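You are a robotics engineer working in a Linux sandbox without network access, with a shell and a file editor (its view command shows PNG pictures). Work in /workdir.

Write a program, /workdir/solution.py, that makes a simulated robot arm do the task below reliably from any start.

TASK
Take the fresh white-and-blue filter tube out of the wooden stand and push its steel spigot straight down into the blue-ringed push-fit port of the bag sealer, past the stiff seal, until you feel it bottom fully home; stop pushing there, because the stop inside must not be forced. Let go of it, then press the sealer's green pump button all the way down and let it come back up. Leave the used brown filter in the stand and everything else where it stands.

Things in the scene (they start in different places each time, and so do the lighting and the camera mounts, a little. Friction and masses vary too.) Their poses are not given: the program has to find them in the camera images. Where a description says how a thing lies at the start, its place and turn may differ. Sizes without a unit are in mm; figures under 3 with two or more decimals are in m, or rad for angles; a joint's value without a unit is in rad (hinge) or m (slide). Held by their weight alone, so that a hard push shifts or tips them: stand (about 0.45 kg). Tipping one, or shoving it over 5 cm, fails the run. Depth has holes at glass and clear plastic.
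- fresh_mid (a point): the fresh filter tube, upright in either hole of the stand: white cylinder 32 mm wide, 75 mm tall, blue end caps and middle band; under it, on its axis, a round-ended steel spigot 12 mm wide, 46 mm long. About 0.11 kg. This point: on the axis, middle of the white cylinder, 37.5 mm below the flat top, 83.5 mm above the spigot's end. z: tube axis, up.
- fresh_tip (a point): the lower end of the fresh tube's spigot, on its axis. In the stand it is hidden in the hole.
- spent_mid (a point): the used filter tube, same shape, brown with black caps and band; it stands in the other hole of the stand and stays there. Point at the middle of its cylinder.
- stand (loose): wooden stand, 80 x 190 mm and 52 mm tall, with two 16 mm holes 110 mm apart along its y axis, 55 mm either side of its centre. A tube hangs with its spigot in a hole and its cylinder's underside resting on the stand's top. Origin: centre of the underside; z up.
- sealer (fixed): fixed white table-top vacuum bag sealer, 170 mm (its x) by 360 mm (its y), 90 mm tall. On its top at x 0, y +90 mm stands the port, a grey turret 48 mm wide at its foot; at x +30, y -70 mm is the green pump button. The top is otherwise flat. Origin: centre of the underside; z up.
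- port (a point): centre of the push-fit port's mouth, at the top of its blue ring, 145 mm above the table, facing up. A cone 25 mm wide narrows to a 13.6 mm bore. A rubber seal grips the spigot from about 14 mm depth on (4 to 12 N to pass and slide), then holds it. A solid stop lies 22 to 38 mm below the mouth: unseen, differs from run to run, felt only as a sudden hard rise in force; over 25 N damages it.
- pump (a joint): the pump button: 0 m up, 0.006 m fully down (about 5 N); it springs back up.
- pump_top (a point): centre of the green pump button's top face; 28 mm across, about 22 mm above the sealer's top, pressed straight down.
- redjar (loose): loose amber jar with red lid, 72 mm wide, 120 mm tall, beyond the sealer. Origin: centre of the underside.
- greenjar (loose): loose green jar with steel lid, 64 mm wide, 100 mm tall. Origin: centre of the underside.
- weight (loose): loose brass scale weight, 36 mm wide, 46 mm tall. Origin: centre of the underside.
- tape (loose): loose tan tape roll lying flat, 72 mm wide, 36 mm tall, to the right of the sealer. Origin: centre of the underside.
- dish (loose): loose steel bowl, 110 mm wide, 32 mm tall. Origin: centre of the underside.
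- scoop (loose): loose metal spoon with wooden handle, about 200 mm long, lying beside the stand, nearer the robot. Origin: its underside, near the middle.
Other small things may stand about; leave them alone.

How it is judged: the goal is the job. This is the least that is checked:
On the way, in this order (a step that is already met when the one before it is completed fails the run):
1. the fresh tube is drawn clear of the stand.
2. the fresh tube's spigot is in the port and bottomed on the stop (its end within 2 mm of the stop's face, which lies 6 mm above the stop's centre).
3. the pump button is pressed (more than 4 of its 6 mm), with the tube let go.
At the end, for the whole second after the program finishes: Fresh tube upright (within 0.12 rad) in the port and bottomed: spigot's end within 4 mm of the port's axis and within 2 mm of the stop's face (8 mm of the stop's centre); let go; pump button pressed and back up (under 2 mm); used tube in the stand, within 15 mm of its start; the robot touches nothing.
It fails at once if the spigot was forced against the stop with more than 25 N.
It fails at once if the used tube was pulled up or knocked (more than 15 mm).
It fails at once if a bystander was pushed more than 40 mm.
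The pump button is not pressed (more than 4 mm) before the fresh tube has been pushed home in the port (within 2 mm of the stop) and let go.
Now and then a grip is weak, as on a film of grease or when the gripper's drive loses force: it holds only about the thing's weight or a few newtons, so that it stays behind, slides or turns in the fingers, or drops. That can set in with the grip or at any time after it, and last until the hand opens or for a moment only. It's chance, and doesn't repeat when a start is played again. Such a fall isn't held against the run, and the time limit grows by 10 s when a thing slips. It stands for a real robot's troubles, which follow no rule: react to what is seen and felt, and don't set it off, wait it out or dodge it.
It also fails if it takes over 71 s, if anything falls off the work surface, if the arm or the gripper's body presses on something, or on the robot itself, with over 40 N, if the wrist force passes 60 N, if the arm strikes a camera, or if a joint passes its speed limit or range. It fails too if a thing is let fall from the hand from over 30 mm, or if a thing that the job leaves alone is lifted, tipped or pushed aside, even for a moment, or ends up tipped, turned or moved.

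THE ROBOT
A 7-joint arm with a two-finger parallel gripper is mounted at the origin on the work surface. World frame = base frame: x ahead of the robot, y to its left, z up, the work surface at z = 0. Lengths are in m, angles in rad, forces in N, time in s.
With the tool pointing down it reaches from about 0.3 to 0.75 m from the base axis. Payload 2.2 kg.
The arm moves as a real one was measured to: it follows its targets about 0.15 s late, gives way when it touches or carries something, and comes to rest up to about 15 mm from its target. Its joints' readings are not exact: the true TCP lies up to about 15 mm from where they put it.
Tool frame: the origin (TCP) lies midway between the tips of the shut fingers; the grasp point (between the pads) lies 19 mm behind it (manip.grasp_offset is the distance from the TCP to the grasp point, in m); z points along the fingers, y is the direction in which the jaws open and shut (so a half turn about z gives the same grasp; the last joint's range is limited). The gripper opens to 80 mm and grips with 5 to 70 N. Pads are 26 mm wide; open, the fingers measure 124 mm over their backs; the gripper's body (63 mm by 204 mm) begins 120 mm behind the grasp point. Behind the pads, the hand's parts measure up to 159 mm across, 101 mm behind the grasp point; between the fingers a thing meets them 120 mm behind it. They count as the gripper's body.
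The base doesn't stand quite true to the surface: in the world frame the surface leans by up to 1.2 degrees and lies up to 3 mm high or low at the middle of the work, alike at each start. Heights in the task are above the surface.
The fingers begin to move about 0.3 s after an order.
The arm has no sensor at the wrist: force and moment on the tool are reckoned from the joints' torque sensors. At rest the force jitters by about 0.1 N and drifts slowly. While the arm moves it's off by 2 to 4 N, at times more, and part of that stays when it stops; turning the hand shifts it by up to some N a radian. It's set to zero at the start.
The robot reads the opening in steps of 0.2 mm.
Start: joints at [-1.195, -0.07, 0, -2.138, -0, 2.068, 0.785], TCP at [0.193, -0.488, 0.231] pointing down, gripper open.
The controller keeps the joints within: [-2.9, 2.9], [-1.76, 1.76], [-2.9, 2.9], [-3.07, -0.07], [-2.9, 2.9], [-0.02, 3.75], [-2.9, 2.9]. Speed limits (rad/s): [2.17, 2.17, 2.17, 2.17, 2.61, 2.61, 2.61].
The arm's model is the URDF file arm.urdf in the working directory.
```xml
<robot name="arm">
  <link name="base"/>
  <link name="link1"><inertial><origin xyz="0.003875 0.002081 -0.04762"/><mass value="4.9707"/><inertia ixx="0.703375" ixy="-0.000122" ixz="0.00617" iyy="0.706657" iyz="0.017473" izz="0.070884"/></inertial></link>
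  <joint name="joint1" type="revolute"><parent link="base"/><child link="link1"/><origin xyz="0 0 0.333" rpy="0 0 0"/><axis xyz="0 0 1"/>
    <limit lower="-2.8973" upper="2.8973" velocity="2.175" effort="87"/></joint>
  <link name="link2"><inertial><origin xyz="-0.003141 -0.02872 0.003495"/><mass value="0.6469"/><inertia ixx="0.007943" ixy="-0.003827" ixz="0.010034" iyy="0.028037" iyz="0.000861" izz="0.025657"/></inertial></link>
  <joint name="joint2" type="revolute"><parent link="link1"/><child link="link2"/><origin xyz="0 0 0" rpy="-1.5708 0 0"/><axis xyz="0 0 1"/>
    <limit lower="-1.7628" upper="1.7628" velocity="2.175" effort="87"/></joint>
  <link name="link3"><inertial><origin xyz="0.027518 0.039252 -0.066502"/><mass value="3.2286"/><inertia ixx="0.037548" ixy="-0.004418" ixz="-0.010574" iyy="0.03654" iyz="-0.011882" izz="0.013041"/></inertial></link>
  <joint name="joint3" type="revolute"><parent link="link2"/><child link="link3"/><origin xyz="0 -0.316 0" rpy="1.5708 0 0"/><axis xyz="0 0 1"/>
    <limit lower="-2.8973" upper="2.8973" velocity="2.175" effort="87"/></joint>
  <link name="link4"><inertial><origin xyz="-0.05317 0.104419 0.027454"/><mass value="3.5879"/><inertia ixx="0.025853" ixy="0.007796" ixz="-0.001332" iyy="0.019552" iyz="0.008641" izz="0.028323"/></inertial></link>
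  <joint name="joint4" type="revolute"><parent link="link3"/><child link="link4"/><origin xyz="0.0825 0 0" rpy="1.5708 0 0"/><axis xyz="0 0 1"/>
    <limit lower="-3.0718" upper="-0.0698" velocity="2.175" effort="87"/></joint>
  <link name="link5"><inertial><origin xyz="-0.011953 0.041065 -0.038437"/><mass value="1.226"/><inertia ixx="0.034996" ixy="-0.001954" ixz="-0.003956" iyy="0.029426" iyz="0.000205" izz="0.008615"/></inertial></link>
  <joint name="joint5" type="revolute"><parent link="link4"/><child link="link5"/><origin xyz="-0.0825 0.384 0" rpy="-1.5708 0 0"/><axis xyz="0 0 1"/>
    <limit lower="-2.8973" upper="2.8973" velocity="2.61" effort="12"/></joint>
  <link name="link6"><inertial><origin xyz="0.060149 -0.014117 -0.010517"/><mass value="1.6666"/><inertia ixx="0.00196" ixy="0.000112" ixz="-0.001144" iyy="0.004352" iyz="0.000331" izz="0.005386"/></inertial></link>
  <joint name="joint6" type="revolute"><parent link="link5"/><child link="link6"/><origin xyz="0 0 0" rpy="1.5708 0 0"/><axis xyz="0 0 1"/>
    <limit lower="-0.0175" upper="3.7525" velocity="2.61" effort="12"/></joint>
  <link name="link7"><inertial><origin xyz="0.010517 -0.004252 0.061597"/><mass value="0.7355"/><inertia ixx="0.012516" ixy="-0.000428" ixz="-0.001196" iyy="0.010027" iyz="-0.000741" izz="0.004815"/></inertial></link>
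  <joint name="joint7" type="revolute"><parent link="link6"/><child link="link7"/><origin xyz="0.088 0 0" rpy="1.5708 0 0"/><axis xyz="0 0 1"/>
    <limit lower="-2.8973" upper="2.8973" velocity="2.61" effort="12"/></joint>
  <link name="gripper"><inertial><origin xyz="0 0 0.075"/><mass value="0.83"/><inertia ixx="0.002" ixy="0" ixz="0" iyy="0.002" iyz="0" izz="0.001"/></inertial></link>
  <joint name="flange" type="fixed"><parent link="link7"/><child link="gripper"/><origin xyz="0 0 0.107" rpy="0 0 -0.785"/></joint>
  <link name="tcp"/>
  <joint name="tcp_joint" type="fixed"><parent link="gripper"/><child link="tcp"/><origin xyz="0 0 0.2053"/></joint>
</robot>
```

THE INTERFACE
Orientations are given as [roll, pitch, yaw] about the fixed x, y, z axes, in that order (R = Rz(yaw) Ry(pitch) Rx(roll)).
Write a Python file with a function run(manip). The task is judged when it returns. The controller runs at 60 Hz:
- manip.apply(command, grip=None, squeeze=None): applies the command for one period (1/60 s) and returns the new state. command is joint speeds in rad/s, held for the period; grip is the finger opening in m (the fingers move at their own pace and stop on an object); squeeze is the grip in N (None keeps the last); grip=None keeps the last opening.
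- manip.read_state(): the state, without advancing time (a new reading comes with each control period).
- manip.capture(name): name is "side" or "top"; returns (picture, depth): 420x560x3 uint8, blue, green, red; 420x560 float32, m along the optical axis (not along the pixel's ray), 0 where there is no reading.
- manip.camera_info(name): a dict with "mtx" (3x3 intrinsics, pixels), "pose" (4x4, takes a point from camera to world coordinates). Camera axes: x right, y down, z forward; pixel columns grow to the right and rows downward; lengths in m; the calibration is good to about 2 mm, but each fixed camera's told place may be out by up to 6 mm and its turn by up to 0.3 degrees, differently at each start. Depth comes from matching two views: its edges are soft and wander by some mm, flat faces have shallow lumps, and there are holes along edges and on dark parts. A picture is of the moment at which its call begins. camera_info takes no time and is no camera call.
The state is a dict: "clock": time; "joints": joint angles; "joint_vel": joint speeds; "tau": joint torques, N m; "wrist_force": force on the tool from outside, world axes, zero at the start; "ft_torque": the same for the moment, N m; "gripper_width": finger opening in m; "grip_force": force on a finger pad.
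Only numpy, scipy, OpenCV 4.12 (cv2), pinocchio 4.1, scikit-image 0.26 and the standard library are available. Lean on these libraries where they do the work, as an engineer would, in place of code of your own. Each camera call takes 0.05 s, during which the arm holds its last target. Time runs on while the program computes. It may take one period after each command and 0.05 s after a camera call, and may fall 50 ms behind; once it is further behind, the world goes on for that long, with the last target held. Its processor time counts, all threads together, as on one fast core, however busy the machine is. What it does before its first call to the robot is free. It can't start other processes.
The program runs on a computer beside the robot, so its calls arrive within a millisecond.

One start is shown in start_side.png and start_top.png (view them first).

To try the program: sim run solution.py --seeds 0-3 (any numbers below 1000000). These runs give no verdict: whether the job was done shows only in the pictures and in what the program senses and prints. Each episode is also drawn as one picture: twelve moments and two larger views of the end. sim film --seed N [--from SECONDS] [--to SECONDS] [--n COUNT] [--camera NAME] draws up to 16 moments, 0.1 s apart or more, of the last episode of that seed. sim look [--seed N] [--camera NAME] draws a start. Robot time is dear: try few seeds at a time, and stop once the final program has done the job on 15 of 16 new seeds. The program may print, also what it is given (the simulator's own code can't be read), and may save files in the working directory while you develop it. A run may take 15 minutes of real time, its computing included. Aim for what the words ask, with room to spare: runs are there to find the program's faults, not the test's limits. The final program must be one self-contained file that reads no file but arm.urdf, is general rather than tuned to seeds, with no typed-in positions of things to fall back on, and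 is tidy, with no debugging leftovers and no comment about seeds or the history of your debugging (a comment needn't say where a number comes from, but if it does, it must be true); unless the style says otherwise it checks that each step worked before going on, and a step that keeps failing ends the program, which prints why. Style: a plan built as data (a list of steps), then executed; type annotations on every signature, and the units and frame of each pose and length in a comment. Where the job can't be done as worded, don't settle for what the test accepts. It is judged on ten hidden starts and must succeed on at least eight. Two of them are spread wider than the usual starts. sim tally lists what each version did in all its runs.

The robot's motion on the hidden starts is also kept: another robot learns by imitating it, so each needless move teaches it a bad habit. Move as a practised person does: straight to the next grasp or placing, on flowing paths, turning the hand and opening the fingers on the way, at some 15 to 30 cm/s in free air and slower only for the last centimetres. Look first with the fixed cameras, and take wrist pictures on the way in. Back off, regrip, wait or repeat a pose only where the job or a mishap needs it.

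View /workdir/start_side.png

View /workdir/start_top.png

```bash
cd /workdir; ls -la; sim --help; sim run --help; sim look --help; nproc; python3 -V
```

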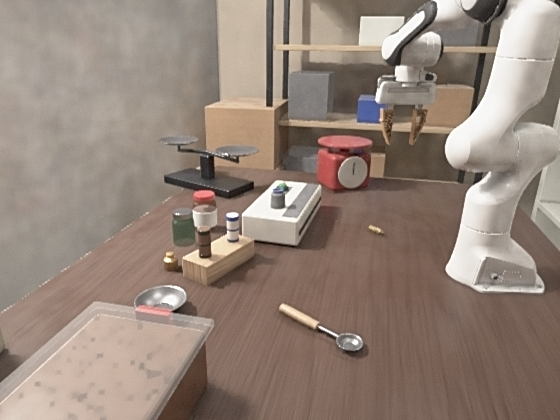

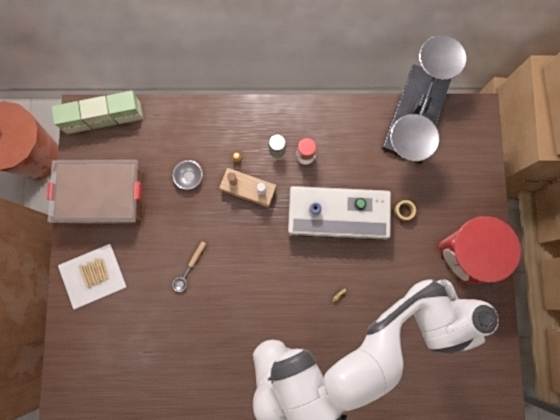

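```text
total 620
drwxr-xr-x  3 agent agent   4096 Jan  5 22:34 .
drwxr-xr-x 23 root  root    4096 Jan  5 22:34 ..
-rw-r--r--  1 agent agent   3568 Jan  1  1970 arm.urdf
drwxr-xr-x  2 agent agent   4096 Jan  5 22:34 pics
-rw-r--r--  1 agent agent 316433 Jan  1  1970 start_side.png
-rw-r--r--  1 agent agent 296614 Jan  1  1970 start_top.png
usage: sim [-h] {run,look,film,tally} ...

positional arguments:
  {run,look,film,tally}

options:
  -h, --help            show this help message and exit
usage: sim run [-h] [--seeds SEEDS] [--film] program

positional arguments:
  program

options:
  -h, --help     show this help message and exit
  --seeds SEEDS
  --film
usage: sim look [-h] [--seed SEED] [--camera CAMERA]

options:
  -h, --help       show this help message and exit
  --seed SEED
  --camera CAMERA
4
Python 3.13.15
```

```bash
cd /workdir; mkdir -p d; cat > probe.py <<'E'
import numpy as np, pickle, time, glob
def run(manip):
    out={}
    for n in ("top","side"):
        out[n]=[manip.capture(n) for _ in range(3)]; out[n+"_info"]=manip.camera_info(n)
    out['s']=manip.read_state()
    np.set_printoptions(precision=4,suppress=True)
    print(out['top_info'],out['side_info'],out['s'],manip.grasp_offset)
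    k="%.5f"%abs(out['top_info']['pose'][0][3])
    print(k)
    pickle.dump(out,open(f"d/p_{k}.pkl","wb"))
E
time sim run probe.py --seeds 0-7; ls d pics
```

```text
seed 0: ran (1.6 s)
  peaks (forces smoothed over 0.04 s; joint_speed as a share of its limit): {'wrist_N': 0.05, 'joint_speed': 0.0}
  printed:
    {'mtx': array([[489.7889,   0.    , 284.8695],
           [  0.    , 489.7889, 216.0808],
           [  0.    ,   0.    ,   1.    ]]), 'pose': array([[-0.0073, -0.9866,  0.1632,  0.2522],
           [-1.    ,  0.0075,  0.0007, -0.0165],
           [-0.0019, -0.1632, -0.9866,  1.8067],
           [ 0.    ,  0.    ,  0.    ,  1.    ]])} {'mtx': array([[421.2415,   0.    , 277.623 ],
           [  0.    , 421.2415, 209.1548],
           [  0.    ,   0.    ,   1.    ]]), 'pose': array([[-0.973 , -0.1084,  0.2036,  0.3019],
           [-0.229 ,  0.349 , -0.9087,  1.0306],
           [ 0.0275, -0.9308, -0.3644,  0.5222],
           [ 0.    ,  0.    ,  0.    ,  1.    ]])} {'clock': 0.3, 'joints': array([-1.195 , -0.0711, -0.    , -2.1408, -0.    ,  2.0679,  0.785 ]), 'joint_vel': array([ 0.001 , -0.0025, -0.0009,  0.0017,  0.0004, -0.0001,  0.0015]), 'tau': array([  0.3507, -27.9563,   0.3068,  23.0018,   0.5972,   2.4658,
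             0.0216]), 'wrist_force': array([-0.1005, -0.3229, -0.0375]), 'ft_torque': array([-0.0497,  0.009 , -0.012 ]), 'grip_force': 0.0, 'gripper_width': 0.08048300000000001} 0.0189
    0.25224
seed 1: ran (1.6 s)
  peaks (forces smoothed over 0.04 s; joint_speed as a share of its limit): {'wrist_N': 0.05, 'joint_speed': 0.0}
  printed:
    {'mtx': array([[489.7889,   0.    , 284.8695],
           [  0.    , 489.7889, 216.0808],
           [  0.    ,   0.    ,   1.    ]]), 'pose': array([[-0.0199, -0.9855,  0.1685,  0.2349],
           [-0.9998,  0.021 ,  0.0046, -0.006 ],
           [-0.0081, -0.1684, -0.9857,  1.828 ],
           [ 0.    ,  0.    ,  0.    ,  1.    ]])} {'mtx': array([[421.2415,   0.    , 277.623 ],
           [  0.    , 421.2415, 209.1548],
           [  0.    ,   0.    ,   1.    ]]), 'pose': array([[-0.9776, -0.068 ,  0.199 ,  0.3016],
           [-0.21  ,  0.3667, -0.9063,  1.0449],
           [-0.0114, -0.9279, -0.3728,  0.5367],
           [ 0.    ,  0.    ,  0.    ,  1.    ]])} {'clock': 0.3, 'joints': array([-1.195 , -0.0711,  0.    , -2.1408, -0.    ,  2.0679,  0.785 ]), 'joint_vel': array([-0.001 ,  0.0009, -0.0001,  0.0004,  0.0009,  0.0019, -0.0013]), 'tau': array([  0.2662, -27.9955,   0.2224,  23.1562,   0.5644,   2.5617,
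             0.0315]), 'wrist_force': array([-0.1128,  0.062 , -0.0732]), 'ft_torque': array([ 0.0005, -0.0051,  0.0008]), 'grip_force': 0.0, 'gripper_width': 0.08048300000000001} 0.0189
    0.23495
seed 2: ran (1.6 s)
  peaks (forces smoothed over 0.04 s; joint_speed as a share of its limit): {'wrist_N': 0.05, 'joint_speed': 0.0}
  printed:
    {'mtx': array([[489.7889,   0.    , 284.8695],
           [  0.    , 489.7889, 216.0808],
           [  0.    ,   0.    ,   1.    ]]), 'pose': array([[ 0.0146, -0.9859,  0.167 ,  0.2464],
           [-0.9998, -0.0172, -0.0139,  0.011 ],
           [ 0.0166, -0.1667, -0.9859,  1.8332],
           [ 0.    ,  0.    ,  0.    ,  1.    ]])} {'mtx': array([[421.2415,   0.    , 277.623 ],
           [  0.    , 421.2415, 209.1548],
           [  0.    ,   0.    ,   1.    ]]), 'pose': array([[-0.9722, -0.1012,  0.2112,  0.2981],
           [-0.2338,  0.3697, -0.8992,  1.0488],
           [ 0.0129, -0.9236, -0.3831,  0.5585],
           [ 0.    ,  0.    ,  0.    ,  1.    ]])} {'clock': 0.3, 'joints': array([-1.195 , -0.0711,  0.    , -2.1408, -0.    ,  2.0679,  0.785 ]), 'joint_vel': array([ 0.0002,  0.0008,  0.0011,  0.0005,  0.0003,  0.001 , -0.0008]), 'tau': array([  0.2389, -28.1054,   0.1913,  23.1572,   0.5674,   2.5413,
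             0.05  ]), 'wrist_force': array([ 0.0721, -0.2153, -0.2225]), 'ft_torque': array([ 0.011 , -0.0096,  0.0102]), 'grip_force': 0.0, 'gripper_width': 0.08048300000000001} 0.0189
    0.24643
seed 3: ran (1.6 s)
  peaks (forces smoothed over 0.04 s; joint_speed as a share of its limit): {'wrist_N': 0.05, 'joint_speed': 0.0}
  printed:
    {'mtx': array([[489.7889,   0.    , 284.8695],
           [  0.    , 489.7889, 216.0808],
           [  0.    ,   0.    ,   1.    ]]), 'pose': array([[ 0.0231, -0.989 ,  0.1458,  0.2595],
           [-0.9997, -0.0222,  0.0081, -0.0058],
           [-0.0047, -0.146 , -0.9893,  1.8339],
           [ 0.    ,  0.    ,  0.    ,  1.    ]])} {'mtx': array([[421.2415,   0.    , 277.623 ],
           [  0.    , 421.2415, 209.1548],
           [  0.    ,   0.    ,   1.    ]]), 'pose': array([[-0.9746, -0.0932,  0.2038,  0.2814],
           [-0.2233,  0.3275, -0.9181,  1.0545],
           [ 0.0189, -0.9402, -0.34  ,  0.5232],
           [ 0.    ,  0.    ,  0.    ,  1.    ]])} {'clock': 0.3, 'joints': array([-1.195 , -0.0711, -0.    , -2.1408,  0.    ,  2.0679,  0.785 ]), 'joint_vel': array([ 0.0007,  0.0016, -0.002 , -0.0012, -0.0022, -0.0016, -0.0008]), 'tau': array([  0.354 , -27.9127,   0.2978,  23.0938,   0.5894,   2.5565,
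             0.0317]), 'wrist_force': array([-0.2402,  0.0702,  0.06  ]), 'ft_torque': array([ 0.0072,  0.0144, -0.0158]), 'grip_force': 0.0, 'gripper_width': 0.08048300000000001} 0.0189
    0.25947
seed 4: ran (1.6 s)
  peaks (forces smoothed over 0.04 s; joint_speed as a share of its limit): {'wrist_N': 0.05, 'joint_speed': 0.0}
  printed:
    {'mtx': array([[489.7889,   0.    , 284.8695],
           [  0.    , 489.7889, 216.0808],
           [  0.    ,   0.    ,   1.    ]]), 'pose': array([[ 0.0117, -0.9855,  0.1694,  0.236 ],
           [-0.9999, -0.0098,  0.0124, -0.0191],
           [-0.0106, -0.1695, -0.9855,  1.8313],
           [ 0.    ,  0.    ,  0.    ,  1.    ]])} {'mtx': array([[421.2415,   0.    , 277.623 ],
           [  0.    , 421.2415, 209.1548],
           [  0.    ,   0.    ,   1.    ]]), 'pose': array([[-0.9815, -0.0869,  0.1706,  0.3173],
           [-0.1909,  0.373 , -0.908 ,  1.0177],
           [ 0.0153, -0.9238, -0.3827,  0.551 ],
           [ 0.    ,  0.    ,  0.    ,  1.    ]])} {'clock': 0.3, 'joints': array([-1.195 , -0.0711, -0.    , -2.1408, -0.    ,  2.0679,  0.785 ]), 'joint_vel': array([ 0.0006,  0.0031, -0.0002,  0.0004,  0.0011, -0.0006,  0.0006]), 'tau': array([  0.1936, -27.9044,   0.1419,  22.9804,   0.5524,   2.4942,
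             0.0413]), 'wrist_force': array([ 0.176 , -0.1886,  0.1098]), 'ft_torque': array([-0.0178, -0.0166,  0.0061]), 'grip_force': 0.0, 'gripper_width': 0.08048300000000001} 0.0189
    0.23604
seed 5: ran (1.6 s)
  peaks (forces smoothed over 0.04 s; joint_speed as a share of its limit): {'wrist_N': 0.05, 'joint_speed': 0.0}
  printed:
    {'mtx': array([[489.7889,   0.    , 284.8695],
           [  0.    , 489.7889, 216.0808],
           [  0.    ,   0.    ,   1.    ]]), 'pose': array([[-0.016 , -0.9869,  0.1606,  0.2448],
           [-0.9998,  0.0145, -0.0103,  0.0059],
           [ 0.0079, -0.1607, -0.987 ,  1.819 ],
           [ 0.    ,  0.    ,  0.    ,  1.    ]])} {'mtx': array([[421.2415,   0.    , 277.623 ],
           [  0.    , 421.2415, 209.1548],
           [  0.    ,   0.    ,   1.    ]]), 'pose': array([[-0.9759, -0.0628,  0.209 ,  0.2846],
           [-0.2176,  0.3525, -0.9101,  1.0416],
           [-0.0165, -0.9337, -0.3577,  0.5423],
           [ 0.    ,  0.    ,  0.    ,  1.    ]])} {'clock': 0.3, 'joints': array([-1.195 , -0.0711,  0.    , -2.1408, -0.    ,  2.0679,  0.785 ]), 'joint_vel': array([0.0001, 0.0007, 0.0001, 0.0012, 0.0002, 0.0013, 0.0017]), 'tau': array([  0.3496, -27.9789,   0.2884,  23.042 ,   0.6334,   2.4664,
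             0.034 ]), 'wrist_force': array([-0.0844, -0.2451, -0.1119]), 'ft_torque': array([-0.0799,  0.0467,  0.0017]), 'grip_force': 0.0, 'gripper_width': 0.08048300000000001} 0.0189
    0.24481
seed 6: ran (1.6 s)
  peaks (forces smoothed over 0.04 s; joint_speed as a share of its limit): {'wrist_N': 0.05, 'joint_speed': 0.0}
  printed:
    {'mtx': array([[489.7889,   0.    , 284.8695],
           [  0.    , 489.7889, 216.0808],
           [  0.    ,   0.    ,   1.    ]]), 'pose': array([[ 0.0126, -0.9881,  0.1531,  0.272 ],
           [-0.9999, -0.0128,  0.0002, -0.0201],
           [ 0.0017, -0.1531, -0.9882,  1.821 ],
           [ 0.    ,  0.    ,  0.    ,  1.    ]])} {'mtx': array([[421.2415,   0.    , 277.623 ],
           [  0.    , 421.2415, 209.1548],
           [  0.    ,   0.    ,   1.    ]]), 'pose': array([[-0.9768, -0.1038,  0.1872,  0.3021],
           [-0.2116,  0.3372, -0.9173,  1.0311],
           [ 0.0321, -0.9357, -0.3514,  0.5355],
           [ 0.    ,  0.    ,  0.    ,  1.    ]])} {'clock': 0.3, 'joints': array([-1.195 , -0.0711,  0.    , -2.1408, -0.    ,  2.0679,  0.785 ]), 'joint_vel': array([ 0.0008, -0.0002, -0.0015,  0.0003,  0.0013, -0.0016,  0.0007]), 'tau': array([  0.2184, -27.9563,   0.174 ,  23.0754,   0.5643,   2.537 ,
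             0.0336]), 'wrist_force': array([-0.0107, -0.1075,  0.022 ]), 'ft_torque': array([0.0015, 0.0029, 0.0025]), 'grip_force': 0.0, 'gripper_width': 0.08048300000000001} 0.0189
    0.27200
seed 7: ran (1.6 s)
  peaks (forces smoothed over 0.04 s; joint_speed as a share of its limit): {'wrist_N': 0.05, 'joint_speed': 0.0}
  printed:
    {'mtx': array([[489.7889,   0.    , 284.8695],
           [  0.    , 489.7889, 216.0808],
           [  0.    ,   0.    ,   1.    ]]), 'pose': array([[ 0.0294, -0.9845,  0.1728,  0.2316],
           [-0.9995, -0.0275,  0.0135, -0.0154],
           [-0.0085, -0.1731, -0.9849,  1.812 ],
           [ 0.    ,  0.    ,  0.    ,  1.    ]])} {'mtx': array([[421.2415,   0.    , 277.623 ],
           [  0.    , 421.2415, 209.1548],
           [  0.    ,   0.    ,   1.    ]]), 'pose': array([[-0.976 , -0.0691,  0.2065,  0.2836],
           [-0.217 ,  0.3853, -0.8969,  1.0263],
           [-0.0175, -0.9202, -0.3911,  0.5428],
           [ 0.    ,  0.    ,  0.    ,  1.    ]])} {'clock': 0.3, 'joints': array([-1.195 , -0.0711, -0.    , -2.1408,  0.    ,  2.0679,  0.785 ]), 'joint_vel': array([ 0.0002, -0.001 , -0.0009,  0.0017, -0.0021, -0.0041, -0.0006]), 'tau': array([  0.2259, -27.9023,   0.18  ,  23.0952,   0.5714,   2.5629,
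             0.047 ]), 'wrist_force': array([-0.0812,  0.1433,  0.1093]), 'ft_torque': array([0.0167, 0.0025, 0.0139]), 'grip_force': 0.0, 'gripper_width': 0.08048300000000001} 0.0189
    0.23158
8 run
d:
p_0.23158.pkl
p_0.23495.pkl
p_0.23604.pkl
p_0.24481.pkl
p_0.24643.pkl
p_0.25224.pkl
p_0.25947.pkl
p_0.27200.pkl

pics:

real	0m9.708s
user	0m0.023s
sys	0m0.004s
```

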